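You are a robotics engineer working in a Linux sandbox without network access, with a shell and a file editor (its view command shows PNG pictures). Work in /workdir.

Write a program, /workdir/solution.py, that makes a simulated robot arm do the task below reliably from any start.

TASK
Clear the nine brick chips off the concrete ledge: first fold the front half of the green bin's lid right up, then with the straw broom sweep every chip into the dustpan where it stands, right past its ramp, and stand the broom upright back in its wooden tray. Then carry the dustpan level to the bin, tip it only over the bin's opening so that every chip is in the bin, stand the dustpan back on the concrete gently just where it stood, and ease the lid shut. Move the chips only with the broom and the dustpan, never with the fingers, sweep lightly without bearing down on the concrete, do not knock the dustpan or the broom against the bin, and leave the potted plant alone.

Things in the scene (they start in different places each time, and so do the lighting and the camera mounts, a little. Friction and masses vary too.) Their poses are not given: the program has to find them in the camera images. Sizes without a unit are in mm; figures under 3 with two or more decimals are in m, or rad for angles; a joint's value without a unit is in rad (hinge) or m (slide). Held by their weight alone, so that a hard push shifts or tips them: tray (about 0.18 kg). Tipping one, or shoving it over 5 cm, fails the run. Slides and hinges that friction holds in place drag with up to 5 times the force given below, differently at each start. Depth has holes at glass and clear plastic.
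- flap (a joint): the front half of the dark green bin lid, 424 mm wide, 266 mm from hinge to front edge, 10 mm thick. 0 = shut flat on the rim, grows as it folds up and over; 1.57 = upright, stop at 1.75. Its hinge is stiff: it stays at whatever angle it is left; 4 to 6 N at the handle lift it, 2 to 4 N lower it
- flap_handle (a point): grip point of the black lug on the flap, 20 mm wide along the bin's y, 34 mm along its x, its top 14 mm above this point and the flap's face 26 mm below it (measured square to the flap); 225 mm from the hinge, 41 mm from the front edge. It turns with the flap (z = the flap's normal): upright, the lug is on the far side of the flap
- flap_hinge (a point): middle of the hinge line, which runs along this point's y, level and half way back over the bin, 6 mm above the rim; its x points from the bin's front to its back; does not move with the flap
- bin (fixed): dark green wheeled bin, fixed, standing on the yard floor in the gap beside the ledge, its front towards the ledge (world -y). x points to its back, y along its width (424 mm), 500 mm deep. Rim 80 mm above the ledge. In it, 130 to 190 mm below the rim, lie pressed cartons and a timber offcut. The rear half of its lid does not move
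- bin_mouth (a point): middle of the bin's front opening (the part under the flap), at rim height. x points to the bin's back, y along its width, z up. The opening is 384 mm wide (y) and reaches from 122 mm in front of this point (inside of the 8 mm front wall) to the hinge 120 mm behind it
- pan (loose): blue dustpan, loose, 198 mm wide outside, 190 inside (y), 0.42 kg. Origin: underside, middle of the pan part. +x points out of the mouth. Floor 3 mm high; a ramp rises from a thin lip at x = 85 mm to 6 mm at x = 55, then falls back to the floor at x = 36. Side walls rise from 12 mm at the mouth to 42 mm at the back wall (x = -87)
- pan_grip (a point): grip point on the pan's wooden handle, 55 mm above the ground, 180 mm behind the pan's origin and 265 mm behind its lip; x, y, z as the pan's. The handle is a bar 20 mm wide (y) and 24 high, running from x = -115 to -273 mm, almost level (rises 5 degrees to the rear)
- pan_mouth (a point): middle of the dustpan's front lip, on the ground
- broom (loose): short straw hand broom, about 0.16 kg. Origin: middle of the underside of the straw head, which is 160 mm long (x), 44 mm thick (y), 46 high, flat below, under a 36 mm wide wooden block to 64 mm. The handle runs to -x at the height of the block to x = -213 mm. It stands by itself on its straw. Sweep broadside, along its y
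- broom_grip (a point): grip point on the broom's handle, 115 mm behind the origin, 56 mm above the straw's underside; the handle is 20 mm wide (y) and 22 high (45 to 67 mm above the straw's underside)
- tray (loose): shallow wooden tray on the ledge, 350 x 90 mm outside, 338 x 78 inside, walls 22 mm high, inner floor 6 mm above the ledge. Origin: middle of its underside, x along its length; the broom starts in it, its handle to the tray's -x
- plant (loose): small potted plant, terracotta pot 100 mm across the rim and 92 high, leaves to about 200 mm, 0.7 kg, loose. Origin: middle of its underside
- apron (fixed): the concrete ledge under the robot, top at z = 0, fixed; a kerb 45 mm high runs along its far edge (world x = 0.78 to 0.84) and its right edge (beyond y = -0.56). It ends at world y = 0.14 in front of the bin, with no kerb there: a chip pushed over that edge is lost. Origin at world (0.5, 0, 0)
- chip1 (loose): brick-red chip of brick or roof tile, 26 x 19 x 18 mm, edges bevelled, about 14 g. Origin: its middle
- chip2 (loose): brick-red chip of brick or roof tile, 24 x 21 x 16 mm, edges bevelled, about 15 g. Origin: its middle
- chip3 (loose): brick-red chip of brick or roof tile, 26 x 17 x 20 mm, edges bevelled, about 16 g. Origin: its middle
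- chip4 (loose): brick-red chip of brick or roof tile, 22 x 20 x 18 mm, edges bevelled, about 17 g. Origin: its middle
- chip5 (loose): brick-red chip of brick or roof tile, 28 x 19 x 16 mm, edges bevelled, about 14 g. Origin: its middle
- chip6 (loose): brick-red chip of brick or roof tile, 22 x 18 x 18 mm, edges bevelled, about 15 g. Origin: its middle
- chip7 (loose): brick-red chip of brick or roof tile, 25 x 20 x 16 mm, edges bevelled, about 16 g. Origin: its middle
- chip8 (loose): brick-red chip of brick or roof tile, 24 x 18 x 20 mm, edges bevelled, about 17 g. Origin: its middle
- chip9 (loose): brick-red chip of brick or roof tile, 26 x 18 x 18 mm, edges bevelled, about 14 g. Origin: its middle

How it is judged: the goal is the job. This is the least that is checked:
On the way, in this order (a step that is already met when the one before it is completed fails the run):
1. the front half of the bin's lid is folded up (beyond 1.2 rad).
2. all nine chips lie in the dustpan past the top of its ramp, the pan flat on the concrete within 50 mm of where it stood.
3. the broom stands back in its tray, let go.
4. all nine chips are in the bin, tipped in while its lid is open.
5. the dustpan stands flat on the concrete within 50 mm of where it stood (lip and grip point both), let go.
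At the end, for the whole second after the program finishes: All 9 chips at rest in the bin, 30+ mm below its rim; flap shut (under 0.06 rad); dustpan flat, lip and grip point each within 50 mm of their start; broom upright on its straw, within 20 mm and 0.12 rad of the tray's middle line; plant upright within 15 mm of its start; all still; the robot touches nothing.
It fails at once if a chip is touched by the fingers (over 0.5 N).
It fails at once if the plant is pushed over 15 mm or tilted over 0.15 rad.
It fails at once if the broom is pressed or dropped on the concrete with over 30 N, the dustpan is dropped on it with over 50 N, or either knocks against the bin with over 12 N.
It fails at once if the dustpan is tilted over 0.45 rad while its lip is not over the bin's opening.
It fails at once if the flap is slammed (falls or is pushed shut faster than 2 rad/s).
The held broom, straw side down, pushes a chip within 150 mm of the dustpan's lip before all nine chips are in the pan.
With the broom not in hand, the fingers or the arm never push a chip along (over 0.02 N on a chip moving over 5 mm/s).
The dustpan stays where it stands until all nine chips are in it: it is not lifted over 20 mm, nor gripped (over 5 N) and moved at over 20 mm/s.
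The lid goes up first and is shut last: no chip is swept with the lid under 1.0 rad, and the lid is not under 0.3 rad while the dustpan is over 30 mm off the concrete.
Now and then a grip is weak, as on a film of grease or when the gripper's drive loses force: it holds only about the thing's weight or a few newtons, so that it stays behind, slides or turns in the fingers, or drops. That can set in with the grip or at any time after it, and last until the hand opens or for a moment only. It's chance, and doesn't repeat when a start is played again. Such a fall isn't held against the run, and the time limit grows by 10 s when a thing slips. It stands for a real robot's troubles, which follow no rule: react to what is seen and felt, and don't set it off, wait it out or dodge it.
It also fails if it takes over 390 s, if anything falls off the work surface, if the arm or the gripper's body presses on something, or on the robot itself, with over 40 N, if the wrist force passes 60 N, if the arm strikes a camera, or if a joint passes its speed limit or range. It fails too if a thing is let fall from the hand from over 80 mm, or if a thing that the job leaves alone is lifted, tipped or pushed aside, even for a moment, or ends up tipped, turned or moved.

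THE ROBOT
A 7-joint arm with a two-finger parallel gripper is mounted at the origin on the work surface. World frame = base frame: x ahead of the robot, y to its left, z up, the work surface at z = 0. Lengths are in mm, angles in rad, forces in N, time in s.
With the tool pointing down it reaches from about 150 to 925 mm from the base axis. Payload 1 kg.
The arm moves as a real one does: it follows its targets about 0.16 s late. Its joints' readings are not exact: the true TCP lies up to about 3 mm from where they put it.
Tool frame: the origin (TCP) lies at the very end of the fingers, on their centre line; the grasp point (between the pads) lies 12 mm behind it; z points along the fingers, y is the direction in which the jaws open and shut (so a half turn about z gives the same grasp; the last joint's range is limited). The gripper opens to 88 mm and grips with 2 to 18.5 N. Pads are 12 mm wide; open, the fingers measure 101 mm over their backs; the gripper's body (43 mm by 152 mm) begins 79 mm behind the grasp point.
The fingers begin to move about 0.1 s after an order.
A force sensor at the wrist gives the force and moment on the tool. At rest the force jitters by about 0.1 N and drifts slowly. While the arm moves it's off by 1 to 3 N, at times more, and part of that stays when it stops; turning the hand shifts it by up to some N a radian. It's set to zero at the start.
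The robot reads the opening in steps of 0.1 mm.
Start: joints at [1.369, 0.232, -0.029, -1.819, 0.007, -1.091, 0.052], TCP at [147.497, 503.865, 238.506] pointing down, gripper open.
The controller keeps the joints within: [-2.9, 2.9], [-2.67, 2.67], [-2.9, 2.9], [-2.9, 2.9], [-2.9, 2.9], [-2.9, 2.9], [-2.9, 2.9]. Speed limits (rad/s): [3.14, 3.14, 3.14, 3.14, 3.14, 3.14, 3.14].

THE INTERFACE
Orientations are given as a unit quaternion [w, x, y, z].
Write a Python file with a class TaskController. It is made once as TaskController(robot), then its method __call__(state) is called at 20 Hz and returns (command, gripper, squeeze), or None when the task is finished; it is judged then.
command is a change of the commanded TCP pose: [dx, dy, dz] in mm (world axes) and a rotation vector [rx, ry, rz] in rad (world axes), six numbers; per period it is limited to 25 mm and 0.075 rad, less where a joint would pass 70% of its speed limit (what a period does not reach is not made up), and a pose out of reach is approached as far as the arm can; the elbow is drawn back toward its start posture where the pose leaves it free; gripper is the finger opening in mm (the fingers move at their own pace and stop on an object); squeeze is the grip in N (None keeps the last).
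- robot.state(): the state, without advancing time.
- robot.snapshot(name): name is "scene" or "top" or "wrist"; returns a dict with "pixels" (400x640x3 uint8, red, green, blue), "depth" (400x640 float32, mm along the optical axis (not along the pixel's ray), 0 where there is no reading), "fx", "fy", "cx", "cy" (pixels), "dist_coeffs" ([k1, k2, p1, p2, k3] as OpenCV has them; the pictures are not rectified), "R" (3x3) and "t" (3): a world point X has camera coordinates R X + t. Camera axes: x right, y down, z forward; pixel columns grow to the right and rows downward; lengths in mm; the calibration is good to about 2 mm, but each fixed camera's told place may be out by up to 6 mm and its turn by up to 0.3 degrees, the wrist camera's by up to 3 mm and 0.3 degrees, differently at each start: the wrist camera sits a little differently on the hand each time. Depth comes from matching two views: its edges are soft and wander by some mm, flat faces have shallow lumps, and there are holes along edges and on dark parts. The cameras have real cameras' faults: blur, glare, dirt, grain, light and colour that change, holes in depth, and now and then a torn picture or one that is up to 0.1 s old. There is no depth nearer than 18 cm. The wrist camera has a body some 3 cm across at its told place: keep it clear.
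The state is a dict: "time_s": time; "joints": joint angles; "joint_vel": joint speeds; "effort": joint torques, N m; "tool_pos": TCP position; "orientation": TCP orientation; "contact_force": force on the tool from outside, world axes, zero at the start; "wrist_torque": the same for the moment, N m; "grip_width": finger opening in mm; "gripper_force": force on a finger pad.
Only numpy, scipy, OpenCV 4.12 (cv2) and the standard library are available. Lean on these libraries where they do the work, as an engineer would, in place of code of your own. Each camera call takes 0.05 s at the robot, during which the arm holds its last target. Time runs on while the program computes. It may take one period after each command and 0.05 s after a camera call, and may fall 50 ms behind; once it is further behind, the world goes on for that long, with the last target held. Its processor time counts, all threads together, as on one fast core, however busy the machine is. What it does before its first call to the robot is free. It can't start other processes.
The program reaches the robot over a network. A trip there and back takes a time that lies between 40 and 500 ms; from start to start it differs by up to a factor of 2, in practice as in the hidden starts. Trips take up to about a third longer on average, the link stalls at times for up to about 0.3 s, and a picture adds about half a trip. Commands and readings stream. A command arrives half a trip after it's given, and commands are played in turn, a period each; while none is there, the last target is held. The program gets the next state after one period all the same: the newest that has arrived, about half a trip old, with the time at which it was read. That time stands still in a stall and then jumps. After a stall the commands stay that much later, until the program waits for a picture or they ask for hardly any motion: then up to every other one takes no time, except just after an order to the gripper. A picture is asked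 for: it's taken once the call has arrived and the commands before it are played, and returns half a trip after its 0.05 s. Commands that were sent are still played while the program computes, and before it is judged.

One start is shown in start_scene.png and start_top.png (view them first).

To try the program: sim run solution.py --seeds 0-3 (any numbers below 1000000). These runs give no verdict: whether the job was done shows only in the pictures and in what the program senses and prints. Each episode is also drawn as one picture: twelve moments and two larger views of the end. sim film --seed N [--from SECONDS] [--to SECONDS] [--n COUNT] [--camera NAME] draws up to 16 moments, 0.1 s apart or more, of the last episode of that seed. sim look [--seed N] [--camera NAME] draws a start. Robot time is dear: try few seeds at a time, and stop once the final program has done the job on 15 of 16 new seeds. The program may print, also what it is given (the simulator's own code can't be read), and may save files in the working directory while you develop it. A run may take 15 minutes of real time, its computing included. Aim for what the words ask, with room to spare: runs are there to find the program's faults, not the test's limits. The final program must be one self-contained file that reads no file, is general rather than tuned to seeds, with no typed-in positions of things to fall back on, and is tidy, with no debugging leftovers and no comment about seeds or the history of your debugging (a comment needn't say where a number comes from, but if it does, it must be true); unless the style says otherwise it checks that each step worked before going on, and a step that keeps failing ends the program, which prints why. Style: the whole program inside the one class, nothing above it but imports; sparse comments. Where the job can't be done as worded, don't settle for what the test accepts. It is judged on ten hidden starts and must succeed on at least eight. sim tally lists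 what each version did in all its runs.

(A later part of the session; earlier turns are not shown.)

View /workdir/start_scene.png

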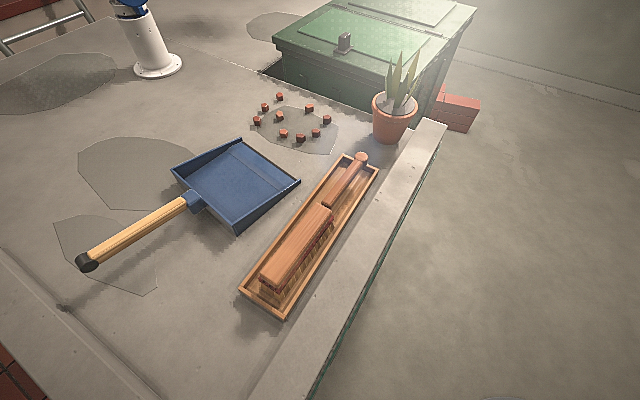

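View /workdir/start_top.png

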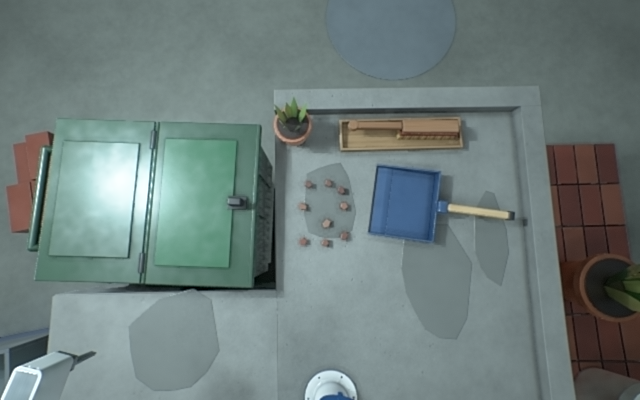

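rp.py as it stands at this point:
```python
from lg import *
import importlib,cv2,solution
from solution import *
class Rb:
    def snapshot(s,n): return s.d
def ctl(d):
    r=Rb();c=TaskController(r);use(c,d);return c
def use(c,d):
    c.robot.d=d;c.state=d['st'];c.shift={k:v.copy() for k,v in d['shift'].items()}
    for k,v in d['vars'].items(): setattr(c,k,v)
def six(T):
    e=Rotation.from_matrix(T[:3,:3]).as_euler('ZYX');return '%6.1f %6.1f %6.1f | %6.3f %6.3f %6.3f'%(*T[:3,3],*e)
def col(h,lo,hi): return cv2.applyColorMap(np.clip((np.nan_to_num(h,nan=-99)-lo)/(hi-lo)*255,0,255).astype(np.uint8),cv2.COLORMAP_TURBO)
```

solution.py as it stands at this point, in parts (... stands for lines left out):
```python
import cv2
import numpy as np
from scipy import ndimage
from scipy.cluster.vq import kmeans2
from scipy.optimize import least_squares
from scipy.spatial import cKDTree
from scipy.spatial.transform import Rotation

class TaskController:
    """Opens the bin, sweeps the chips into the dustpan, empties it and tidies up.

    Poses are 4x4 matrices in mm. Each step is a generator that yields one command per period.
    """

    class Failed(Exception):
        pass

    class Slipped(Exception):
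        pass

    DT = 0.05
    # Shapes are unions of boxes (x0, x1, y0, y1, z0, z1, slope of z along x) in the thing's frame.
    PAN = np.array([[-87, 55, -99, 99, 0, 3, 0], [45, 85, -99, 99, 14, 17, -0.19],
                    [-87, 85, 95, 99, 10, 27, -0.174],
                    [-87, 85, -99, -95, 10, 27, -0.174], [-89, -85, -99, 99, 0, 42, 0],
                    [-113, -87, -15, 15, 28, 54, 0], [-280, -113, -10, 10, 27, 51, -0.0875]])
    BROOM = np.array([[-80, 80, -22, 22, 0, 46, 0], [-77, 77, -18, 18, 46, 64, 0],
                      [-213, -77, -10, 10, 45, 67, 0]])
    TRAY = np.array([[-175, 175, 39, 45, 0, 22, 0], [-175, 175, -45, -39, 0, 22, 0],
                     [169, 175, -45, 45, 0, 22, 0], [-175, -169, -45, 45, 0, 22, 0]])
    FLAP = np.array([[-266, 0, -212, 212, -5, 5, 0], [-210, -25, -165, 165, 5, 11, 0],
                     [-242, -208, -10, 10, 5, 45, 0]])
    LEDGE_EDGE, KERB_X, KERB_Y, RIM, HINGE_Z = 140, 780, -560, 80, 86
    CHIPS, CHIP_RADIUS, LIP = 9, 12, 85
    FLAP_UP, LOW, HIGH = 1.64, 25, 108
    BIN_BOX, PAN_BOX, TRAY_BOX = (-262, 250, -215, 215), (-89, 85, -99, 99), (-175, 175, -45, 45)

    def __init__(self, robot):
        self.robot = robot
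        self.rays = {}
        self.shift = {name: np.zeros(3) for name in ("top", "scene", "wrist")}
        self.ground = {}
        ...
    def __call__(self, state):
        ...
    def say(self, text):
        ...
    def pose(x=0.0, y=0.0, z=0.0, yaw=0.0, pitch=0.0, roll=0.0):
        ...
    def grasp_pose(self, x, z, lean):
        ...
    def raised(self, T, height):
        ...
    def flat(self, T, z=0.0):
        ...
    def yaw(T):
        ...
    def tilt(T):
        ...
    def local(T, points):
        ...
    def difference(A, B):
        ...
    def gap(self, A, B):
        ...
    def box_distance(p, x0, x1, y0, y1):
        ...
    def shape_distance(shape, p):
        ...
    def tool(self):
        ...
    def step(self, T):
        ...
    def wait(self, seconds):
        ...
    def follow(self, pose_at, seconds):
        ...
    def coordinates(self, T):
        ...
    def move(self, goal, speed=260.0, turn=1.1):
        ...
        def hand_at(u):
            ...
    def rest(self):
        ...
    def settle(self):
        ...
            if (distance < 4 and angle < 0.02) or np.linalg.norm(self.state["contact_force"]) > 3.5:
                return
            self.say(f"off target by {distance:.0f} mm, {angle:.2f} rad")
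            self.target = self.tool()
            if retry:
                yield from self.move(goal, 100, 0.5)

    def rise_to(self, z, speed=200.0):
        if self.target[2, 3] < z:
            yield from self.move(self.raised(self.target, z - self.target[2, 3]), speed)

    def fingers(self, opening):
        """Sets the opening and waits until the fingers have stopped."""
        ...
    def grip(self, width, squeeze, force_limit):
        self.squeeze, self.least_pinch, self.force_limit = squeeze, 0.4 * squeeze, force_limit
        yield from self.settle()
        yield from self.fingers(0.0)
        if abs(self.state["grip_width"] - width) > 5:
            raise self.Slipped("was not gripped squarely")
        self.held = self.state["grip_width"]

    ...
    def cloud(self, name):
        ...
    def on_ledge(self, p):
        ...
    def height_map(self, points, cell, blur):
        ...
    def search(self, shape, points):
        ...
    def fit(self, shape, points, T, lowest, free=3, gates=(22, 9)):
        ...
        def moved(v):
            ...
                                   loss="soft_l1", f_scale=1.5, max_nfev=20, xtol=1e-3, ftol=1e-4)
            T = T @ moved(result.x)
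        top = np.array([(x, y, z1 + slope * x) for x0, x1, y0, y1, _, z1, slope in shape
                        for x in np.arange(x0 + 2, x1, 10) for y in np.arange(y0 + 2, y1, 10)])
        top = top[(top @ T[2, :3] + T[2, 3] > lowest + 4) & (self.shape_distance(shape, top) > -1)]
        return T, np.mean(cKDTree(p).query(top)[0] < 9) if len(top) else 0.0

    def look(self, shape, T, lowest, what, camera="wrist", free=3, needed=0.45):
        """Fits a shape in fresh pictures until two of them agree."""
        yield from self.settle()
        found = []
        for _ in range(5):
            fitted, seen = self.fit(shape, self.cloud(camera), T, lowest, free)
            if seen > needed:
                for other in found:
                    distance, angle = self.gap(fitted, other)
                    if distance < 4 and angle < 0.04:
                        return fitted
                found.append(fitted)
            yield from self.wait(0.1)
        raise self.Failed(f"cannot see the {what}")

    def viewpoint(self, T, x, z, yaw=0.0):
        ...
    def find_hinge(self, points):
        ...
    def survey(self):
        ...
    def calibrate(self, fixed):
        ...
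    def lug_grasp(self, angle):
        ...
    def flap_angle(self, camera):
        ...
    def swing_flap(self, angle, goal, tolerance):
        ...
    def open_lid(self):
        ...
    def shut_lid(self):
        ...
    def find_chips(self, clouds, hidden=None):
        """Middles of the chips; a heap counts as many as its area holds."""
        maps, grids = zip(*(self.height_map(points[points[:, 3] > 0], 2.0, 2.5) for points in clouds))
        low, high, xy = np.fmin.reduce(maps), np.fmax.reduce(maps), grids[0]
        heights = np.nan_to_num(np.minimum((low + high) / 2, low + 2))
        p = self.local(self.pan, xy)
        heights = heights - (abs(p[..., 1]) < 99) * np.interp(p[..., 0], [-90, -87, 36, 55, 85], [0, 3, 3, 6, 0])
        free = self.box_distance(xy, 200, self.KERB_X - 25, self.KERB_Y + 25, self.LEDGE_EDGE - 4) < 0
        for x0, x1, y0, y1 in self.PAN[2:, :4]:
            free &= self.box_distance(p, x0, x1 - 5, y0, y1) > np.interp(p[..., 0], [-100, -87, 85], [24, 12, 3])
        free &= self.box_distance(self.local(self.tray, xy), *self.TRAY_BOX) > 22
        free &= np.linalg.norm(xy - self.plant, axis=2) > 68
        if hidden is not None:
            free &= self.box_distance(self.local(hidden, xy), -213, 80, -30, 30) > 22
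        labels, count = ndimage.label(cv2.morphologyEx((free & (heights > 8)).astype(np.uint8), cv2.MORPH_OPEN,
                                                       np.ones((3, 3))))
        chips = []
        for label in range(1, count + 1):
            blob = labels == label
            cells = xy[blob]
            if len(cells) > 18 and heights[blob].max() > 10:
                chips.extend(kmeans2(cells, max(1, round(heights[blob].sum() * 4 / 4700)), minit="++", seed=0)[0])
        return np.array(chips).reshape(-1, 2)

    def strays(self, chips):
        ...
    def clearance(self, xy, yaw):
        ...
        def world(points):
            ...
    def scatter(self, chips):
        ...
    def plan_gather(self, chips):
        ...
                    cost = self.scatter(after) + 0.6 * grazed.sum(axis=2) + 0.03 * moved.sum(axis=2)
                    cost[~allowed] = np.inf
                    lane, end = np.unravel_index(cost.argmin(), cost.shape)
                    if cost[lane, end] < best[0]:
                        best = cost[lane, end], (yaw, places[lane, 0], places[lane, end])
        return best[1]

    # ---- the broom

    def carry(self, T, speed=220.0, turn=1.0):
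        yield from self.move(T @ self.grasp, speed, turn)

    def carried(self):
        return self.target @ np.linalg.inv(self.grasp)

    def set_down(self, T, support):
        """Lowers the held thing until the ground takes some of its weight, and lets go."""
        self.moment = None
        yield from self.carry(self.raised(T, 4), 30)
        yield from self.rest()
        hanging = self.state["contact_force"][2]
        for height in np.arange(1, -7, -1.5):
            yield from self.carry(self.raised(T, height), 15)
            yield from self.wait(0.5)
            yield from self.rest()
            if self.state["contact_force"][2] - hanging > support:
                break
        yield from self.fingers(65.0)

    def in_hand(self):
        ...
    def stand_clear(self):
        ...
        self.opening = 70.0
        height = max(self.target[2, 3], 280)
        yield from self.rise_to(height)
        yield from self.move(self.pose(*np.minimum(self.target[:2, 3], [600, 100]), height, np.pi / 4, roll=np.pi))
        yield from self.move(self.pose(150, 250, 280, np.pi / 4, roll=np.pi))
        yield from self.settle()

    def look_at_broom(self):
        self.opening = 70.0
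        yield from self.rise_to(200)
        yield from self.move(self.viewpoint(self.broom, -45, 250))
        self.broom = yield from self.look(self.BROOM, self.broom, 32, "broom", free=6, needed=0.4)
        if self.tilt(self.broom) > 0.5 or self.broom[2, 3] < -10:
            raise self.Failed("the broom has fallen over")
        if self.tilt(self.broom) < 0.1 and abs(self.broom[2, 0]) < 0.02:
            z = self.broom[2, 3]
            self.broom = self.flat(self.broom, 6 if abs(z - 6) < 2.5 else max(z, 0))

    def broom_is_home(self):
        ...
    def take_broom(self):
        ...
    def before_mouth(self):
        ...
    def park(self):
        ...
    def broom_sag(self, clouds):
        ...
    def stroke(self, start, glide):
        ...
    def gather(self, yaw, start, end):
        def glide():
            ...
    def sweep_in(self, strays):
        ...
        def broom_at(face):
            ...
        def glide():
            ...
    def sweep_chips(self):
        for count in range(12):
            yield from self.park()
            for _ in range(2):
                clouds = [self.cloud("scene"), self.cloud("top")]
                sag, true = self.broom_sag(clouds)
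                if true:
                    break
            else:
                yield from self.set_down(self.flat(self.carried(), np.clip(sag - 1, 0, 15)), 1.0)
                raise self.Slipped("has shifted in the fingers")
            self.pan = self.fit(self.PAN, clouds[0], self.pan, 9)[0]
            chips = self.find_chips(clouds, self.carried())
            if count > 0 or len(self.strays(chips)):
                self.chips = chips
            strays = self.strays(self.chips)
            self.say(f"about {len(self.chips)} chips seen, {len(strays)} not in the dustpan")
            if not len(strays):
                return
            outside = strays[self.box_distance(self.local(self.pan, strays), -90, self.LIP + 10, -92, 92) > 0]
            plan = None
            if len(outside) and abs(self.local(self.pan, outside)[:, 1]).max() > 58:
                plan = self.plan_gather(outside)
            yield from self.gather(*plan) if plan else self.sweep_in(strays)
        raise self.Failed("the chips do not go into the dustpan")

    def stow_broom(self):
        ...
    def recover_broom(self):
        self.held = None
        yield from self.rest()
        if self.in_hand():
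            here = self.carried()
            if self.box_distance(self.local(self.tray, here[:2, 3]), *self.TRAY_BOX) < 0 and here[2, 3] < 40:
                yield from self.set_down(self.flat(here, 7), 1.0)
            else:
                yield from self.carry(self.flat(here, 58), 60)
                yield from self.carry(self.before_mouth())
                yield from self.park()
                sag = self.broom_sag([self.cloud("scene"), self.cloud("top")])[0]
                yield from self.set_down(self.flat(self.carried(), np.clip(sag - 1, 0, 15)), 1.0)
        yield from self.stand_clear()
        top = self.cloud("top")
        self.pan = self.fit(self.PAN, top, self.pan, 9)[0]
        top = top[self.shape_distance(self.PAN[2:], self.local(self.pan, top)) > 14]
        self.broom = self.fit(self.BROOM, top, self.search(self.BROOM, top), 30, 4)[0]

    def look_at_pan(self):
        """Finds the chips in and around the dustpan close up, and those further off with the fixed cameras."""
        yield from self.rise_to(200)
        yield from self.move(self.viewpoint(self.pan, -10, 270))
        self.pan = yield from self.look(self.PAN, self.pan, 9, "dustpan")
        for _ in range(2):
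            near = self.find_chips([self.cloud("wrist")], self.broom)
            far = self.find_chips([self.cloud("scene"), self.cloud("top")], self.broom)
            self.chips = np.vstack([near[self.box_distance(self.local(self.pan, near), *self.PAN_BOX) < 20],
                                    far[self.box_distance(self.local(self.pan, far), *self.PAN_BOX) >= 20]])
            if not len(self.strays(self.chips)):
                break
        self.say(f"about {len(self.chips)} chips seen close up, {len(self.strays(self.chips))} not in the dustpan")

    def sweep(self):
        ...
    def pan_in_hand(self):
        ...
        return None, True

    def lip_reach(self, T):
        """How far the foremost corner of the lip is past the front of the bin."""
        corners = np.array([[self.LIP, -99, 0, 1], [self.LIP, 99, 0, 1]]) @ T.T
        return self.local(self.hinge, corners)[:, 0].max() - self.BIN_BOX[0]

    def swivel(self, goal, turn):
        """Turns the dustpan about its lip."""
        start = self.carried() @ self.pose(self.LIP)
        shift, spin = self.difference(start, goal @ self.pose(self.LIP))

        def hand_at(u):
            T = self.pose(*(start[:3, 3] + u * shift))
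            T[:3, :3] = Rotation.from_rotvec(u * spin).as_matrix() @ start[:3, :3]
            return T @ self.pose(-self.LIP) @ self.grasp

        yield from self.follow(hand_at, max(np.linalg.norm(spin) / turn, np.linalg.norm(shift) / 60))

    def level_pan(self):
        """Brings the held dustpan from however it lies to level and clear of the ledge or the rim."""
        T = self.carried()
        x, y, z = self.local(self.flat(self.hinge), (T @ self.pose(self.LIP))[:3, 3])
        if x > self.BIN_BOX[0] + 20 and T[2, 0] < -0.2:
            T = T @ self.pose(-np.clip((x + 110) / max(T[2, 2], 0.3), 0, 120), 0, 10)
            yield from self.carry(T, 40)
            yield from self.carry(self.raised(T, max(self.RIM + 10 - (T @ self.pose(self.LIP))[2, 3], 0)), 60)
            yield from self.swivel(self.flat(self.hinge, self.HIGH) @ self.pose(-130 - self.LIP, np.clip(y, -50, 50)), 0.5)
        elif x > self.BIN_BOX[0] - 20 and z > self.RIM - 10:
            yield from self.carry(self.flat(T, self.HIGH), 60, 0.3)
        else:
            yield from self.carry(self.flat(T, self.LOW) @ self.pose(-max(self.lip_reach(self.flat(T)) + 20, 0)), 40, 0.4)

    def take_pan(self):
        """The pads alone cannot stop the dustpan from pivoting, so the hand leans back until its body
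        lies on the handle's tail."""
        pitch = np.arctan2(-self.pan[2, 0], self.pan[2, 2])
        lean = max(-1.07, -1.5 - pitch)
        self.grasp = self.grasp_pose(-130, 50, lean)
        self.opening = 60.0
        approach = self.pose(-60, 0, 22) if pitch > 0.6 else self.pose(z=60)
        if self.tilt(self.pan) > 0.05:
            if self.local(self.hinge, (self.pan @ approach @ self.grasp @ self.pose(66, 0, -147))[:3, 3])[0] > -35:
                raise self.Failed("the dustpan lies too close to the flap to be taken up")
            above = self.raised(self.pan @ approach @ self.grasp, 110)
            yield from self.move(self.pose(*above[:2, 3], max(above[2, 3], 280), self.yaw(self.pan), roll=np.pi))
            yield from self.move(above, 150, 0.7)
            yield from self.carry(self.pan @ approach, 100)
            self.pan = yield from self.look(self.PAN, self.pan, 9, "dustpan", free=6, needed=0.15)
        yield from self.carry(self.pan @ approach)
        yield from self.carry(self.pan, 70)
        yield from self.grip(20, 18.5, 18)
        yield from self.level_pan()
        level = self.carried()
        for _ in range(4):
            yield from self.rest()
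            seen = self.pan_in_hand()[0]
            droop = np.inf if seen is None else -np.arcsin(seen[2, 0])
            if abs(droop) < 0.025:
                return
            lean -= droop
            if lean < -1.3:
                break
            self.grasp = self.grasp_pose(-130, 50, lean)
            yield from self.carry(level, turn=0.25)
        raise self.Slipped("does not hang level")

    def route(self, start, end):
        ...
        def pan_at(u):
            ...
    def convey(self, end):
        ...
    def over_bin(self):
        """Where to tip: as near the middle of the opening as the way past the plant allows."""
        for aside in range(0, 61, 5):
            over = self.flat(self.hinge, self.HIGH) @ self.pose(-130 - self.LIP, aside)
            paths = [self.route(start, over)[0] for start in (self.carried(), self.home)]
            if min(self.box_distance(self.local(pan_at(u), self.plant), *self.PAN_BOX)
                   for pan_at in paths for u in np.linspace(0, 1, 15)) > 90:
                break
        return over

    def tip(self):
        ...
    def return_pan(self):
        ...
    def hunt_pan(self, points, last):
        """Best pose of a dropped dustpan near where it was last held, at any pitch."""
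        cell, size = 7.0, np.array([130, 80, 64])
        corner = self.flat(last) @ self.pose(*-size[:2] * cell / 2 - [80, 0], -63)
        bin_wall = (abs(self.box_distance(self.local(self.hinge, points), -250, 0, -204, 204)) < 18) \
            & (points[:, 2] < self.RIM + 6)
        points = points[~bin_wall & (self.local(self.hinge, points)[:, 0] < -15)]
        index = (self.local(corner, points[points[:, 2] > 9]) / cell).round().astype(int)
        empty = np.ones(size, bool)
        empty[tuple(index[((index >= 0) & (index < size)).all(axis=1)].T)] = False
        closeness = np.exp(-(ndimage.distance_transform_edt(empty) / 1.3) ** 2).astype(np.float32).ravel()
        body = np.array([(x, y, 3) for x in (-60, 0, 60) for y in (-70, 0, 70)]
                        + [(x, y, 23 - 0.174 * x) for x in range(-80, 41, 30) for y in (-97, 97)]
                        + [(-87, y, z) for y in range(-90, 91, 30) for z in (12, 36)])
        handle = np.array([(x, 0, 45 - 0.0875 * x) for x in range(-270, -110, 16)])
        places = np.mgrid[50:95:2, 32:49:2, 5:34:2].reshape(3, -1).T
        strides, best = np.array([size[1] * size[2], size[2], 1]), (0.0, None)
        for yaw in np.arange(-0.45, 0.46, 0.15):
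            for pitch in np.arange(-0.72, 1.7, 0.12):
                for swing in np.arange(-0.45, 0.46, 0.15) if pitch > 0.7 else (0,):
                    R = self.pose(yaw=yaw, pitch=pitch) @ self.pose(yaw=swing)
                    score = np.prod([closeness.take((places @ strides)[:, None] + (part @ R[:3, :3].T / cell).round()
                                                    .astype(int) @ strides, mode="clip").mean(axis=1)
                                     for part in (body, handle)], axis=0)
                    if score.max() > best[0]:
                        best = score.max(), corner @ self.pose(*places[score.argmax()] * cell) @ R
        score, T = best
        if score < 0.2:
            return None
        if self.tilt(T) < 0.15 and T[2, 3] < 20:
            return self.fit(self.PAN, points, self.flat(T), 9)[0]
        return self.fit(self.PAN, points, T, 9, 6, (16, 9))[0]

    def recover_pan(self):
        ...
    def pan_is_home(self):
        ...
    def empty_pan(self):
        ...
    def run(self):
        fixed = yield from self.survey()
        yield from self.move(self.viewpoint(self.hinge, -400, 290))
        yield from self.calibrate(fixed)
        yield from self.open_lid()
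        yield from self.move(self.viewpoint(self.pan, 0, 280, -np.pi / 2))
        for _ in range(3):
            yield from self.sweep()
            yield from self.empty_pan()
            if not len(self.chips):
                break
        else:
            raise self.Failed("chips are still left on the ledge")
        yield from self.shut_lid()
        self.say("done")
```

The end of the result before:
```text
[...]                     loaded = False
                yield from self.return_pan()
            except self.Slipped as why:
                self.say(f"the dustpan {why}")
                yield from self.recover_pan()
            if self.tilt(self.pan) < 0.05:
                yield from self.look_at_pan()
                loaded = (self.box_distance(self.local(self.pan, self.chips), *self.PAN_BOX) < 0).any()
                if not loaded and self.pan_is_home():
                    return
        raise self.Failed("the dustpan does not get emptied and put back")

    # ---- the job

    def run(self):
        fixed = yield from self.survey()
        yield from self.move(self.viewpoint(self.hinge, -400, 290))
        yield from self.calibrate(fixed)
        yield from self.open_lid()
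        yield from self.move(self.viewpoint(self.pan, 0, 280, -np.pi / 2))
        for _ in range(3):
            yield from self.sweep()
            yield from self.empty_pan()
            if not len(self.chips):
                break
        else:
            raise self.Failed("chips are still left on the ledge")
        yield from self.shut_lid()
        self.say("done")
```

```bash
cd /workdir; python3 -c "
import cv2,numpy as np
a=[cv2.imread('pics/film_27_%d.png'%i) for i in (5,6,7,8)]
cv2.imwrite('v.png',cv2.resize(np.vstack([np.hstack(a[:2]),np.hstack(a[2:])]),None,fx=.8,fy=.8,interpolation=cv2.INTER_AREA))"
cat > t7.py <<'E'
from rp import *
import glob
for f in sorted(glob.glob('runs/*')):
    L,S,M=load(f[-9:]);out=[]
    T=[d for d in S if d['name']=='top' and d['vars']['tray'] is not None]
    for d in (T[0],T[-1]):
        c=ctl(d);p=c.cloud('top');t=c.fit(c.TRAY,p[p[:,2]<30],c.tray,11)[0];q=p[(p[:,2]>70)&(p[:,2]<230)&(np.linalg.norm(p[:,:2]-c.plant,axis=1)<75)&(p[:,1]<140)]
        out.append(np.r_[t[:2,3],q[:,:2].mean(0)])
    print(f[-9:],out[1]-out[0])
E
python3 t7.py
```

View /workdir/v.png

```text
19357.pkl [ 1.2  0.1 -1.1  0.1]
19358.pkl [ 0.8  1.9  0.3 -0.6]
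19359.pkl [ 2.6  1.1  1.5 -0.4]
19360.pkl [ 5.3 -2.2  0.3 -0.9]
30663.pkl [ 0.8  1.8 -1.5 -1.5]
30667.pkl [ 0.8  1.1 -2.3 -0.8]
30668.pkl [ 0.5 -1.6  0.7 -0.9]
30666.pkl [-0.5  0.4 -1.4  1.6]
10786.pkl [-0.6  0.3  0.9  0.8]
10787.pkl [-0.8  0.3  0.3  0.6]
10788.pkl [ 1.1 -4.1  0.3  0.9]
10790.pkl [-0.9 -3.2  1.9  0.2]
```

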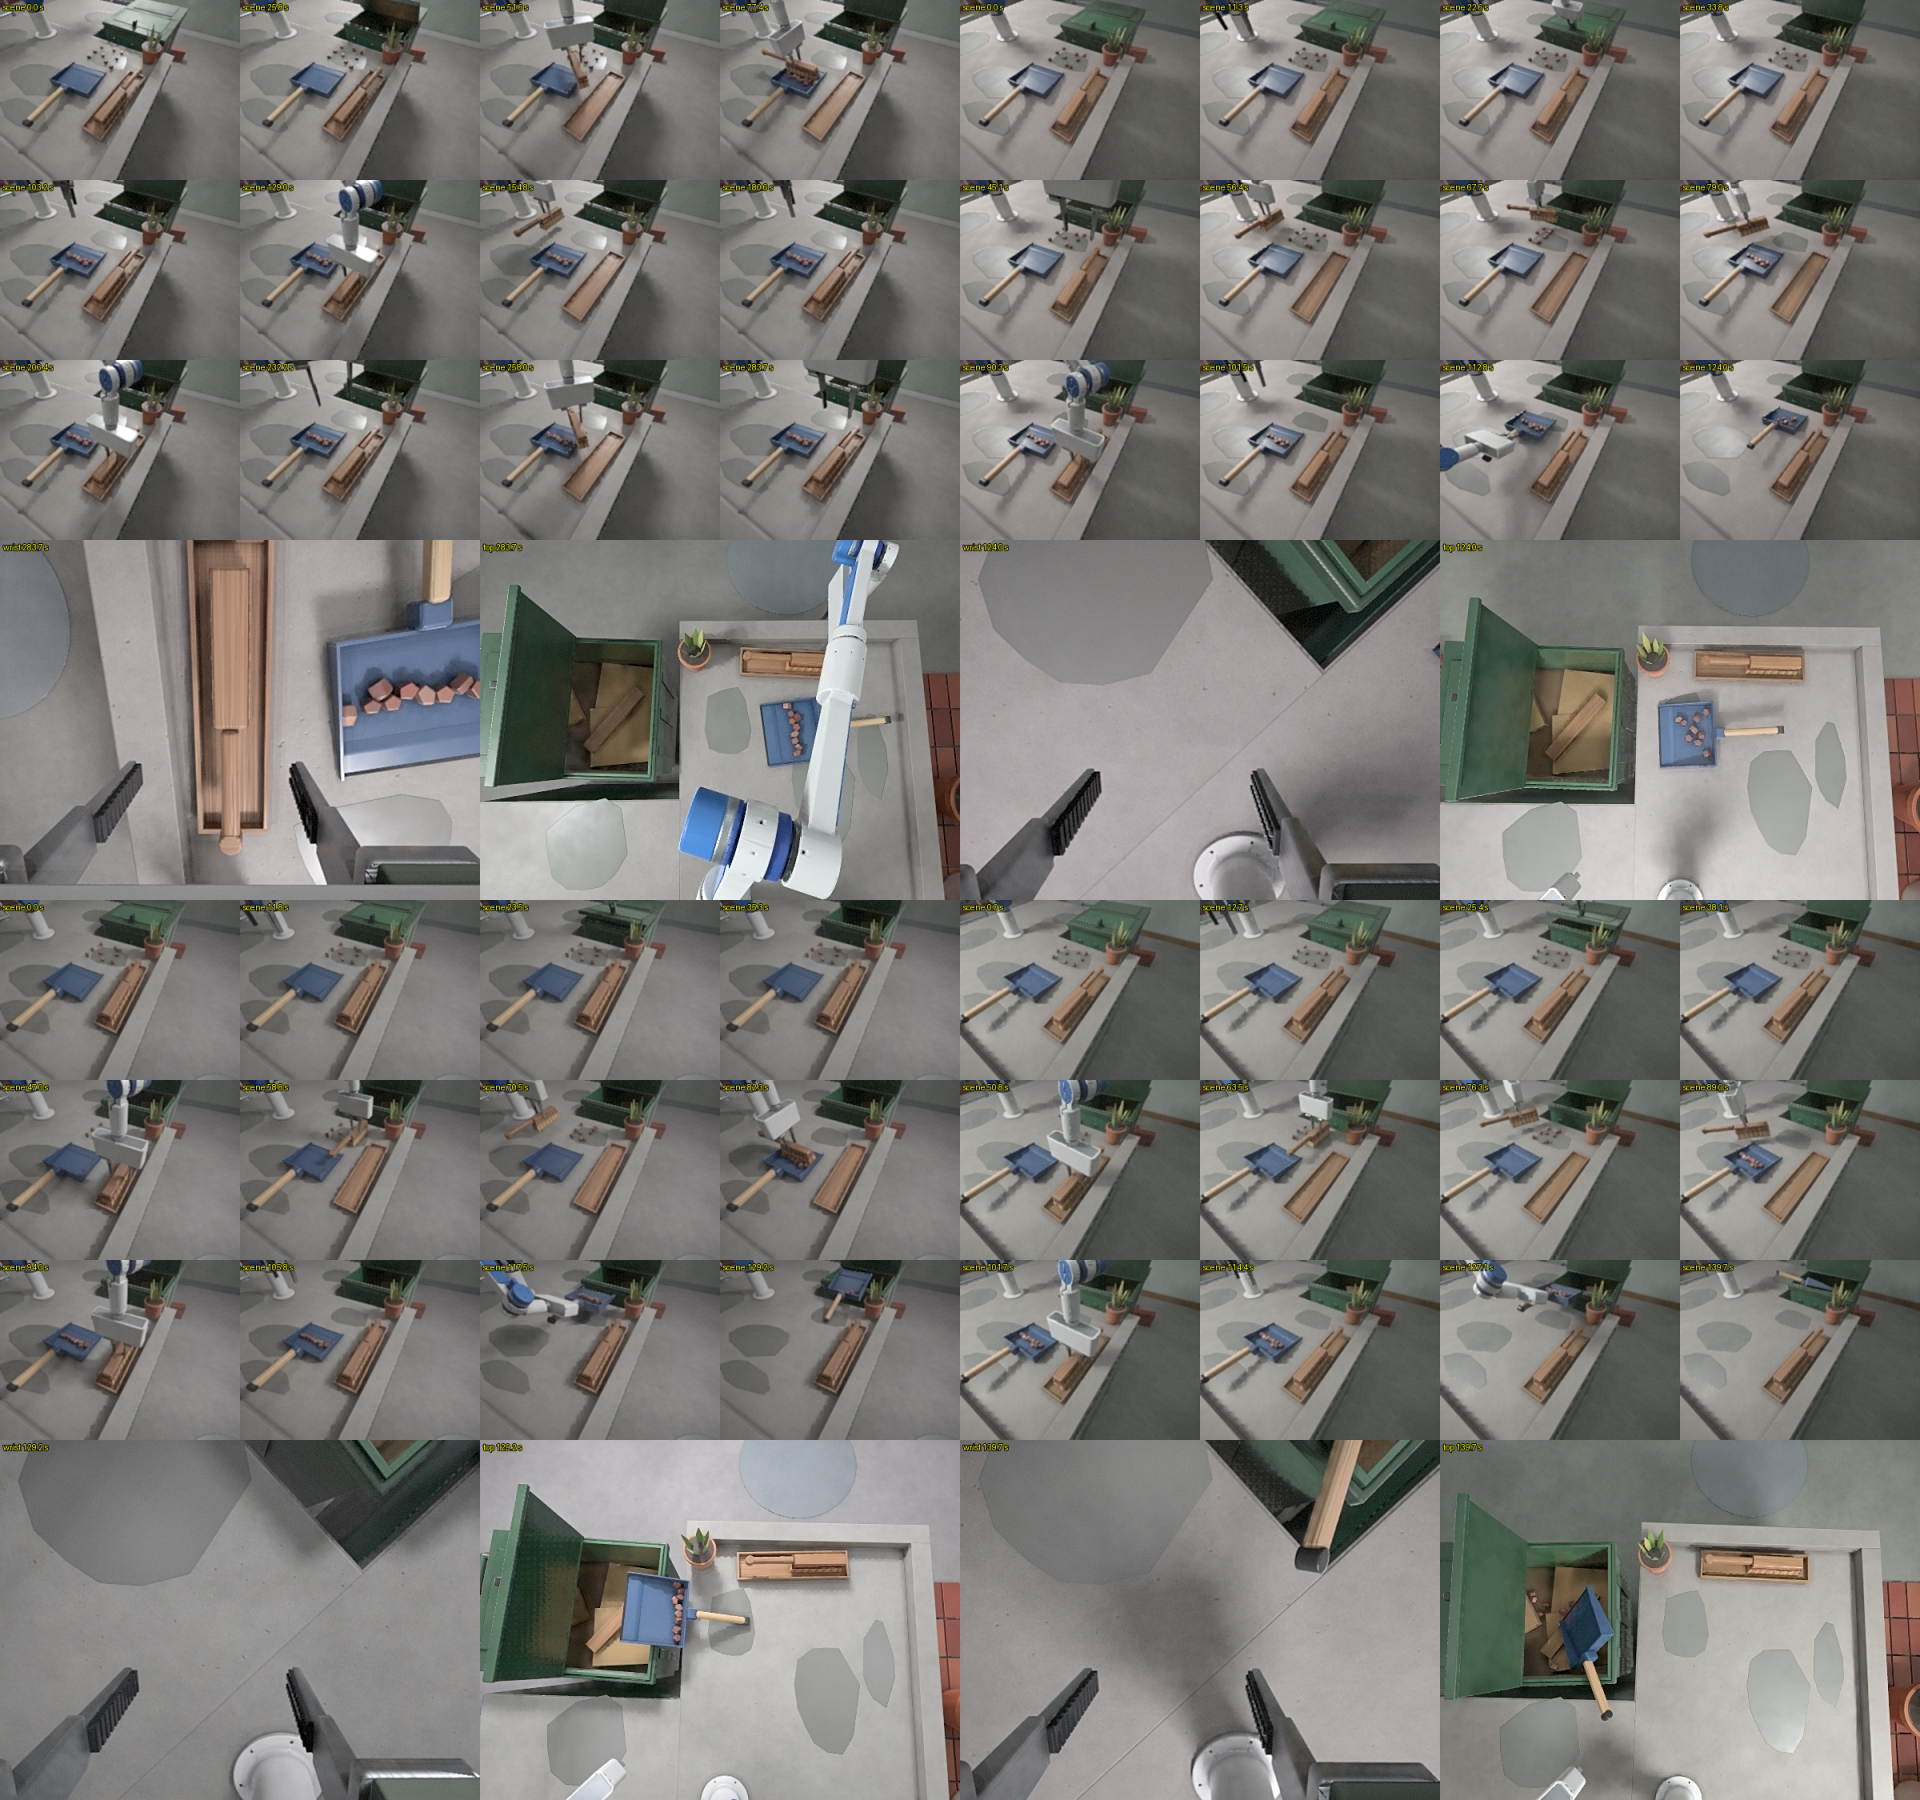

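```bash
cd /workdir; python3 - <<'E'
s=open('solution.py').read()
def rep(a,b):
    global s
    assert a in s,a
    s=s.replace(a,b)
rep('''    class Failed(Exception):
        pass

    class Slipped(Exception):
        pass
''','''    class Failed(Exception):
        """Ends the program."""

    class Slipped(Exception):
        """Breaks off a step so that the thing can be gripped afresh."""
''')
rep('''                    [-87, 85, 95, 99, 10, 27, -0.174],
                    [-87, 85, -99, -95, 10, 27, -0.174], [-89, -85, -99, 99, 0, 42, 0],
                    [-113, -87, -15, 15, 28, 54, 0], [-280, -113, -10, 10, 27, 51, -0.0875]])
''','''                    [-87, 85, 95, 99, 10, 27, -0.174], [-87, 85, -99, -95, 10, 27, -0.174],
                    [-89, -85, -99, 99, 0, 42, 0], [-113, -87, -15, 15, 28, 54, 0],
                    [-280, -113, -10, 10, 27, 51, -0.0875]])
''')
rep("    CHIPS, CHIP_RADIUS, LIP = 9, 12, 85\n    FLAP_UP, LOW, HIGH = 1.64, 25, 108\n","    CHIPS, CHIP_RADIUS, CHIP_VOLUME, LIP = 9, 12, 4850, 85\n    FLAP_UP, LOW, HIGH = 1.64, 25, 108\n    CAMERA_ON_HAND = (66, 12, -147)\n")
rep("* 4 / 4700","* 4 / self.CHIP_VOLUME")
rep('''            if self.local(self.hinge, (self.pan @ approach @ self.grasp @ self.pose(66, 0, -147))[:3, 3])[0] > -35:
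''','''            camera = self.pan @ approach @ self.grasp @ self.pose(*self.CAMERA_ON_HAND)
            if self.local(self.hinge, camera[:3, 3])[0] > -35:
''')
rep("0.4 * squeeze","0.6 * squeeze")
rep("def rise_to(self, z, speed=200.0):","def rise_to(self, z):");rep("z - self.target[2, 3]), speed)","z - self.target[2, 3]), 200)")
rep('what, camera="wrist", free=3','what, free=3');rep("self.fit(shape, self.cloud(camera), T",'self.fit(shape, self.cloud("wrist"), T')
rep("Fits a shape in fresh pictures","Fits a shape in fresh wrist pictures")
rep('''        yield from self.carry(self.raised(T, 4), 30)
        yield from self.rest()
        hanging = self.state["contact_force"][2]
        for height in np.arange(1, -7, -1.5):
            yield from self.carry(self.raised(T, height), 15)
            yield from self.wait(0.5)
            yield from self.rest()
            if self.state["contact_force"][2] - hanging > support:
                break
''','''        yield from self.carry(self.raised(T, 5), 30)
        yield from self.rest()
        enough = min(self.state["contact_force"][2] + support, 2.0)
        for height in (2.5, 1, -0.5, -2, -3.5, -5, -6.5):
            if self.state["contact_force"][2] > enough:
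                break
            yield from self.carry(self.raised(T, height), 15)
            yield from self.wait(0.5)
            yield from self.rest()
''')
rep("np.clip(sag - 1, 0, 15)","np.clip(sag, 0, 15)")
rep('''            self.pan = self.fit(self.PAN, clouds[0], self.pan, 9)[0]
''','''            by_scene, by_top = (self.fit(self.PAN, points, self.pan, 9)[0] for points in clouds)
            distance, angle = self.gap(self.pan, by_scene)
            if (distance > 4.5 or angle > 0.03) and self.gap(by_scene, by_top)[0] < 6:
                self.pan = by_scene
''')
rep('''        self.say(f"about {len(self.chips)} chips seen close up, {len(self.strays(self.chips))} not in the dustpan")
''','''        self.say(f"about {len(self.chips)} chips seen close up, {len(self.strays(self.chips))} not in the dustpan, "
                 f"which is {self.gap(self.pan, self.home)[0]:.0f} mm from where it stood")
        if len(self.chips) > 2 * self.CHIPS:
            raise self.Failed("the dustpan does not stand flat")
''')
rep('''        for _ in range(3):
            yield from self.sweep()
''','''        for again in (False, True, True):
            yield from self.sweep()
            if not again and len(self.chips) < self.CHIPS - 2:
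                raise self.Failed("some chips are missing")
''')
rep('''            yield from self.swivel(self.flat(self.hinge, self.HIGH) @ self.pose(-130 - self.LIP, np.clip(y, -50, 50)), 0.5)
''','''            yield from self.swivel(self.at_opening(np.clip(y, -50, 50)), 0.5)
''')
rep("over = self.flat(self.hinge, self.HIGH) @ self.pose(-130 - self.LIP, aside)","over = self.at_opening(aside)")
rep("    def swivel(",'''    def at_opening(self, aside):
        return self.flat(self.hinge, self.HIGH) @ self.pose(-130 - self.LIP, aside)

    def swivel(''')
rep('''            yield from self.carry(self.flat(T, self.LOW) @ self.pose(-max(self.lip_reach(self.flat(T)) + 20, 0)), 40, 0.4)
''','''            back = max(self.lip_reach(self.flat(T)) + 20, 0)
            yield from self.carry(self.flat(T, self.LOW) @ self.pose(-back), 40, 0.4)
''')
rep('''        bin_wall = (abs(self.box_distance(self.local(self.hinge, points), -250, 0, -204, 204)) < 18) \\
            & (points[:, 2] < self.RIM + 6)
        points = points[~bin_wall & (self.local(self.hinge, points)[:, 0] < -15)]
''','''        p = self.local(self.hinge, points)
        bin_wall = (abs(self.box_distance(p, -250, 0, -204, 204)) < 18) & (p[:, 2] < 0)
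        points = points[~bin_wall & (p[:, 0] < -15)]
''')
rep('''                    score = np.prod([closeness.take((places @ strides)[:, None] + (part @ R[:3, :3].T / cell).round()
                                                    .astype(int) @ strides, mode="clip").mean(axis=1)
                                     for part in (body, handle)], axis=0)
''','''                    score = 1.0
                    for part in (body, handle):
                        offsets = (part @ R[:3, :3].T / cell).round().astype(int) @ strides
                        score = score * closeness.take((places @ strides)[:, None] + offsets, mode="clip").mean(axis=1)
''')
# the carrying helpers serve both tools
a=s.index("    # ---- the broom\n");b=s.index("    def look_at_broom")
blk=s[a:b].replace("# ---- the broom","# ---- holding things")
s=s[:a]+blk+"    # ---- the broom\n\n"+s[b:]
open('solution.py','w').write(s)
E
awk 'length>120' solution.py; wc -l solution.py; sed -n 312,560p solution.py; sim run solution.py --seeds 100-103
```

```text
                chips.extend(kmeans2(cells, max(1, round(heights[blob].sum() * 4 / self.CHIP_VOLUME)), minit="++", seed=0)[0])
975 solution.py
        """Fits a shape in fresh wrist pictures until two of them agree."""
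        yield from self.settle()
        found = []
        for _ in range(5):
            fitted, seen = self.fit(shape, self.cloud("wrist"), T, lowest, free)
            if seen > needed:
                for other in found:
                    distance, angle = self.gap(fitted, other)
                    if distance < 4 and angle < 0.04:
                        return fitted
                found.append(fitted)
            yield from self.wait(0.1)
        raise self.Failed(f"cannot see the {what}")

    def viewpoint(self, T, x, z, yaw=0.0):
        return self.pose(*(self.flat(T) @ self.pose(x))[:2, 3], z, self.yaw(T) + yaw, roll=np.pi)

    def find_hinge(self, points):
        lid = points[(abs(points[:, 2] - self.HINGE_Z - 8) < 14) & (points[:, 1] > self.LEDGE_EDGE)]
        cells = (lid[:, :2] / 6).astype(int)
        cells -= cells.min(axis=0)
        image = np.zeros(cells.max(axis=0) + 1, bool)
        image[tuple(cells.T)] = True
        labels = ndimage.label(ndimage.binary_opening(ndimage.binary_closing(image), iterations=5))[0][tuple(cells.T)]
        lid = lid[labels == np.bincount(labels)[1:].argmax() + 1]
        corners = cv2.boxPoints(cv2.minAreaRect(lid[:, :2].astype(np.float32)))
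        left, right = sorted(corners[np.argsort(corners[:, 1])[:2]], key=lambda c: c[0])
        across = right - left
        return self.pose(*(left + right) / 2, self.HINGE_Z, np.arctan2(across[0], -across[1])) @ self.pose(266)

    def survey(self):
        for _ in range(4):
            top = self.cloud("top")
            self.hinge, seen_lid = self.fit(self.FLAP, top, self.find_hinge(top), self.RIM)
            self.pan, seen_pan = self.fit(self.PAN, top, self.search(self.PAN, top), 9)
            self.broom, seen_broom = self.fit(self.BROOM, top, self.raised(self.search(self.BROOM, top), 6), 40)
            plant = top[(top[:, 2] > 82) & (top[:, 2] < 230) & self.on_ledge(top)
                        & (self.local(self.hinge, top)[:, 0] < -280)][:, :2]
            yield from self.wait(0.1)
            if seen_lid > 0.7 and seen_pan > 0.3 and seen_broom > 0.35 and len(plant) > 50:
                plant = plant[np.linalg.norm(plant - np.median(plant, axis=0), axis=1) < 80]
                self.plant = np.percentile(plant, [1, 99], axis=0).mean(axis=0)
                return {"top": top, "scene": self.cloud("scene")}
        raise self.Failed("cannot find the bin, the dustpan, the broom and the plant")

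    def calibrate(self, fixed):
        """Finds the wrist camera's offset from two opposite views of the dustpan, then the fixed cameras'."""
        views = []
        for yaw in (0.0, -np.pi):
            yield from self.move(self.viewpoint(self.pan, -70, 270, yaw))
            views.append((yield from self.look(self.PAN, self.pan, 9, "dustpan")))
        offset = (views[0][:3, 3] - views[1][:3, 3]) / 2
        self.shift["wrist"] = self.tool()[:3, :3].T @ offset
        self.pan = self.home = self.pose(*offset) @ views[1]
        for name, points in fixed.items():
            self.shift[name] = self.pan[:3, 3] - self.fit(self.PAN, points, self.pan, 9)[0][:3, 3]
        self.plant = self.plant + self.shift["top"][:2]

    # ---- the lid

    def lug_grasp(self, angle):
        return self.hinge @ self.pose(pitch=angle) @ self.grasp_pose(-225, 30, -0.6 - 0.44 * angle)

    def flap_angle(self, camera):
        p = self.local(self.hinge, self.cloud(camera))
        radius = np.hypot(p[:, 0], p[:, 2])
        p = p[(abs(p[:, 1]) < 180) & (radius > 70) & (radius < 235) & (p[:, 2] > -10)]
        p = p[::1 + len(p) // 500]
        angles = np.arange(-0.04, 1.8, 0.01)
        score = [np.exp(-(self.shape_distance(self.FLAP, self.local(self.pose(pitch=a), p)) / 3) ** 2).sum()
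                 for a in angles]
        return angles[np.argmax(score)] if max(score) > 80 else None

    def swing_flap(self, angle, goal, tolerance):
        back = self.pose(z=-85)
        for _ in range(7):
            yield from self.move(self.lug_grasp(angle) @ back)
            yield from self.fingers(60.0)
            yield from self.move(self.lug_grasp(angle), 120)
            try:
                yield from self.grip(20, 18.5, 42)
                yield from self.follow(lambda u: self.lug_grasp(angle + u * (goal - angle)),
                                       abs(goal - angle) / 0.3)
                yield from self.rest()
                x, _, z = self.local(self.hinge, (self.tool() @ self.pose(z=-12))[:3, 3])
                lag = np.clip(goal - np.arctan2(z, -x) + np.arctan2(30, 225), -0.12, 0.12)
                yield from self.follow(lambda u: self.lug_grasp(goal + u * lag), abs(lag) / 0.15)
                yield from self.rest()
            except self.Slipped as why:
                self.say(f"the lug {why}")
            yield from self.fingers(60.0)
            yield from self.move(self.target @ back, 160)
            yield from self.settle()
            for camera in ("wrist", "top", "wrist", "scene"):
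                angle = self.flap_angle(camera)
                if angle is not None:
                    break
            else:
                raise self.Failed("cannot see the flap")
            self.say(f"flap at {angle:.2f} rad")
            if abs(angle - goal) < tolerance:
                return angle
        raise self.Failed("the flap does not follow the hand")

    def open_lid(self):
        yield from self.move(self.viewpoint(self.hinge, -270, 300))
        self.hinge = yield from self.look(self.FLAP, self.hinge, self.RIM + 3, "lid", needed=0.25)
        self.flap = yield from self.swing_flap(0.0, self.FLAP_UP, 0.09)
        yield from self.move(self.viewpoint(self.hinge, 45, 405))
        yield from self.move(self.viewpoint(self.hinge, -110, 405))

    def shut_lid(self):
        yield from self.rise_to(150)
        yield from self.move(self.viewpoint(self.hinge, -110, 405))
        yield from self.move(self.viewpoint(self.hinge, 45, 405))
        yield from self.swing_flap(self.flap, 0.0, 0.03)

    # ---- the chips

    def find_chips(self, clouds, hidden=None):
        """Middles of the chips; a heap counts as many as its area holds."""
        maps, grids = zip(*(self.height_map(points[points[:, 3] > 0], 2.0, 2.5) for points in clouds))
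        low, high, xy = np.fmin.reduce(maps), np.fmax.reduce(maps), grids[0]
        heights = np.nan_to_num(np.minimum((low + high) / 2, low + 2))
        p = self.local(self.pan, xy)
        heights = heights - (abs(p[..., 1]) < 99) * np.interp(p[..., 0], [-90, -87, 36, 55, 85], [0, 3, 3, 6, 0])
        free = self.box_distance(xy, 200, self.KERB_X - 25, self.KERB_Y + 25, self.LEDGE_EDGE - 4) < 0
        for x0, x1, y0, y1 in self.PAN[2:, :4]:
            free &= self.box_distance(p, x0, x1 - 5, y0, y1) > np.interp(p[..., 0], [-100, -87, 85], [24, 12, 3])
        free &= self.box_distance(self.local(self.tray, xy), *self.TRAY_BOX) > 22
        free &= np.linalg.norm(xy - self.plant, axis=2) > 68
        if hidden is not None:
            free &= self.box_distance(self.local(hidden, xy), -213, 80, -30, 30) > 22
        labels, count = ndimage.label(cv2.morphologyEx((free & (heights > 8)).astype(np.uint8), cv2.MORPH_OPEN,
                                                       np.ones((3, 3))))
        chips = []
        for label in range(1, count + 1):
            blob = labels == label
            cells = xy[blob]
            if len(cells) > 18 and heights[blob].max() > 10:
                chips.extend(kmeans2(cells, max(1, round(heights[blob].sum() * 4 / self.CHIP_VOLUME)), minit="++", seed=0)[0])
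        return np.array(chips).reshape(-1, 2)

    def strays(self, chips):
        p = self.local(self.pan, chips)
        return chips[self.box_distance(p, -90, 36, -97, 97) > 0]

    def clearance(self, xy, yaw):
        """Least room between the lowered broom, or the hand on it, and the things around, for each place."""
        def world(points):
            c, s = np.cos(yaw), np.sin(yaw)
            return xy[..., None, :] + np.array(points) @ np.array([[c, s], [-s, c]])

        head = world([(x, y) for x in range(-80, 81, 20) for y in (-22, 22)])
        handle = world([(x, 0) for x in range(-205, -80, 25)])
        hand = world([(-20, -76), (-20, 76), (50, 0)])
        room = [self.box_distance(self.local(self.hinge, head), *self.BIN_BOX) - 8,
                self.box_distance(self.local(self.hinge, handle), *self.BIN_BOX) - 25,
                self.box_distance(self.local(self.tray, head), *self.TRAY_BOX) - 8,
                self.box_distance(self.local(self.pan, handle), -285, -87, -15, 15) - 25,
                self.box_distance(self.local(self.pan, head), -285, -87, -15, 15) - 10,
                np.linalg.norm(head - self.plant, axis=-1) - 68,
                np.linalg.norm(handle - self.plant, axis=-1) - 80,
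                np.linalg.norm(hand - self.plant, axis=-1) - 95,
                np.linalg.norm(handle, axis=-1) - 120, self.KERB_X - 20 - handle[..., 0],
                self.box_distance(self.local(self.pan, head), *self.PAN_BOX) - 8]
        return np.min([r.min(axis=-1) for r in room], axis=0)

    def scatter(self, chips):
        """How badly chips lie for a straight stroke into the dustpan."""
        p = self.local(self.pan, chips)
        aside = np.maximum(abs(p[..., 1]) - 45, 0)
        cornered = np.minimum(aside / 25, 1) * np.maximum(self.LIP + 45 - p[..., 0], 0)
        brink = np.maximum(chips[..., 1] - (self.LEDGE_EDGE - 70), 0)
        return (aside + 2 * cornered + 3 * brink).sum(axis=-1)

    def plan_gather(self, chips):
        """The broadside stroke that brings the chips best in line with the mouth: yaw, start and end, or None."""
        r, best = self.CHIP_RADIUS, (self.scatter(chips) - 8, None)
        for yaw in np.arange(-1.6, 2.01, 0.15):
            along = np.array([np.cos(yaw), np.sin(yaw)])
            for ahead in (np.array([along[1], -along[0]]), np.array([-along[1], along[0]])):
                order = np.argsort(chips @ ahead)
                depth, side = chips[order] @ ahead, chips[order] @ along
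                lanes = np.arange(side.min() - 70, side.max() + 71, 10)
                travel = np.arange(0, 200, 8)
                off = abs(side - lanes[:, None])
                for face in depth[np.r_[True, np.diff(depth) > 60]] - r - 12:
                    under = (off < 80 + r + 8) & (depth > face - 44 - r - 10) & (depth < face + r + 8)
                    places = lanes[:, None, None] * along + (face - 22 + travel)[:, None] * ahead
                    allowed = np.minimum.accumulate(self.clearance(places, yaw), axis=1) > 0
                    allowed &= ~under.any(axis=1)[:, None]
                    if not allowed.any():
                        continue
                    swept = (off < 80 + r) & (depth > face)
                    pushed = np.where(swept[:, None], np.maximum(depth, (face + travel + r)[:, None]), depth)
                    for j in range(len(depth)):
                        for i in np.flatnonzero(abs(side[:j] - side[j]) < 1.7 * r):
                            behind = np.where(pushed[..., i] > depth[i], pushed[..., i] + 1.8 * r, -np.inf)
                            pushed[..., j] = np.maximum(pushed[..., j], behind)
                    after = pushed[..., None] * ahead + side[:, None] * along
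                    moved = pushed - depth
                    p = self.local(self.pan, after)
                    hits = (self.box_distance(p, *self.PAN_BOX) < r + 4) & (moved > 0)
                    allowed &= ~np.maximum.accumulate(hits.any(axis=2), axis=1)
                    grazed = (np.clip((off - 58) / 14, 0, 2) * swept)[:, None] * moved
                    cost = self.scatter(after) + 0.6 * grazed.sum(axis=2) + 0.03 * moved.sum(axis=2)
                    cost[~allowed] = np.inf
                    lane, end = np.unravel_index(cost.argmin(), cost.shape)
                    if cost[lane, end] < best[0]:
                        best = cost[lane, end], (yaw, places[lane, 0], places[lane, end])
        return best[1]

    # ---- holding things

    def carry(self, T, speed=220.0, turn=1.0):
        yield from self.move(T @ self.grasp, speed, turn)

    def carried(self):
        return self.target @ np.linalg.inv(self.grasp)

    def set_down(self, T, support):
        """Lowers the held thing until the ground takes some of its weight, and lets go."""
        self.moment = None
        yield from self.carry(self.raised(T, 5), 30)
        yield from self.rest()
        enough = min(self.state["contact_force"][2] + support, 2.0)
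        for height in (2.5, 1, -0.5, -2, -3.5, -5, -6.5):
            if self.state["contact_force"][2] > enough:
                break
            yield from self.carry(self.raised(T, height), 15)
            yield from self.wait(0.5)
            yield from self.rest()
        yield from self.fingers(65.0)

    def in_hand(self):
        return self.opening == 0 and self.state["grip_width"] > 12

    def stand_clear(self):
        """Lifts the empty hand out of the top camera's way."""
        yield from self.rise_to(self.target[2, 3] + 70)
        self.opening = 70.0
        height = max(self.target[2, 3], 280)
        yield from self.rise_to(height)
        yield from self.move(self.pose(*np.minimum(self.target[:2, 3], [600, 100]), height, np.pi / 4, roll=np.pi))
        yield from self.move(self.pose(150, 250, 280, np.pi / 4, roll=np.pi))
        yield from self.settle()

    # ---- the broom
seed 100: ran (204.5 s, 1.45 s of it while the program computed)
  peaks (forces smoothed over 0.04 s; joint_speed as a share of its limit): {'wrist_N': 10.17, 'joint_speed': 0.38}
  printed:
    [ 37.0 s] flap at 1.63 rad
    [ 52.8 s] the broom slipped in the fingers
    [ 79.1 s] about 9 chips seen, 9 not in the dustpan
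    [ 89.3 s] about 8 chips seen, 8 not in the dustpan
    [ 97.5 s] about 7 chips seen, 7 not in the dustpan
    [114.0 s] about 8 chips seen, 0 not in the dustpan
    [138.9 s] about 9 chips seen close up, 0 not in the dustpan, which is 1 mm from where it stood
    [178.6 s] about 0 chips seen close up, 0 not in the dustpan, which is 2 mm from where it stood
    [202.4 s] flap at 0.00 rad
    [202.4 s] done
seed 101: ran (183.67 s, 1.37 s of it while the program computed)
  peaks (forces smoothed over 0.04 s; joint_speed as a share of its limit): {'wrist_N': 14.97, 'joint_speed': 0.41}
  printed:
    [ 37.0 s] flap at 1.64 rad
    [ 57.6 s] about 9 chips seen, 9 not in the dustpan
    [ 67.9 s] about 7 chips seen, 7 not in the dustpan
    [ 75.8 s] about 7 chips seen, 7 not in the dustpan
    [ 92.6 s] about 8 chips seen, 0 not in the dustpan
    [118.0 s] about 9 chips seen close up, 0 not in the dustpan, which is 1 mm from where it stood
    [158.7 s] about 0 chips seen close up, 0 not in the dustpan, which is 1 mm from where it stood
    [181.6 s] flap at -0.01 rad
    [181.6 s] done
seed 102: ran (166.71 s, 1.13 s of it while the program computed)
  peaks (forces smoothed over 0.04 s; joint_speed as a share of its limit): {'wrist_N': 8.73, 'joint_speed': 0.41}
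  printed:
    [ 35.4 s] flap at 1.63 rad
    [ 55.7 s] about 9 chips seen, 9 not in the dustpan
    [ 65.6 s] about 9 chips seen, 9 not in the dustpan
    [ 81.3 s] about 9 chips seen, 0 not in the dustpan
    [103.5 s] about 9 chips seen close up, 0 not in the dustpan, which is 1 mm from where it stood
    [142.0 s] about 0 chips seen close up, 0 not in the dustpan, which is 1 mm from where it stood
    [164.7 s] flap at 0.01 rad
    [164.7 s] done
seed 103: ran (161.58 s, 1.19 s of it while the program computed)
  peaks (forces smoothed over 0.04 s; joint_speed as a share of its limit): {'wrist_N': 10.43, 'joint_speed': 0.4}
  printed:
    [ 34.9 s] flap at 1.64 rad
    [ 54.2 s] about 9 chips seen, 9 not in the dustpan
    [ 63.6 s] about 9 chips seen, 9 not in the dustpan
    [ 79.8 s] about 9 chips seen, 0 not in the dustpan
    [101.0 s] about 9 chips seen close up, 0 not in the dustpan, which is 1 mm from where it stood
    [137.2 s] about 0 chips seen close up, 0 not in the dustpan, which is 2 mm from where it stood
    [159.7 s] flap at 0.01 rad
    [159.7 s] done
seed 100 drawn, picture: /workdir/pics/film_39_100.png
seed 101 drawn, picture: /workdir/pics/film_39_101.png
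seed 102 drawn, picture: /workdir/pics/film_39_102.png
seed 103 drawn, picture: /workdir/pics/film_39_103.png
4 run
```

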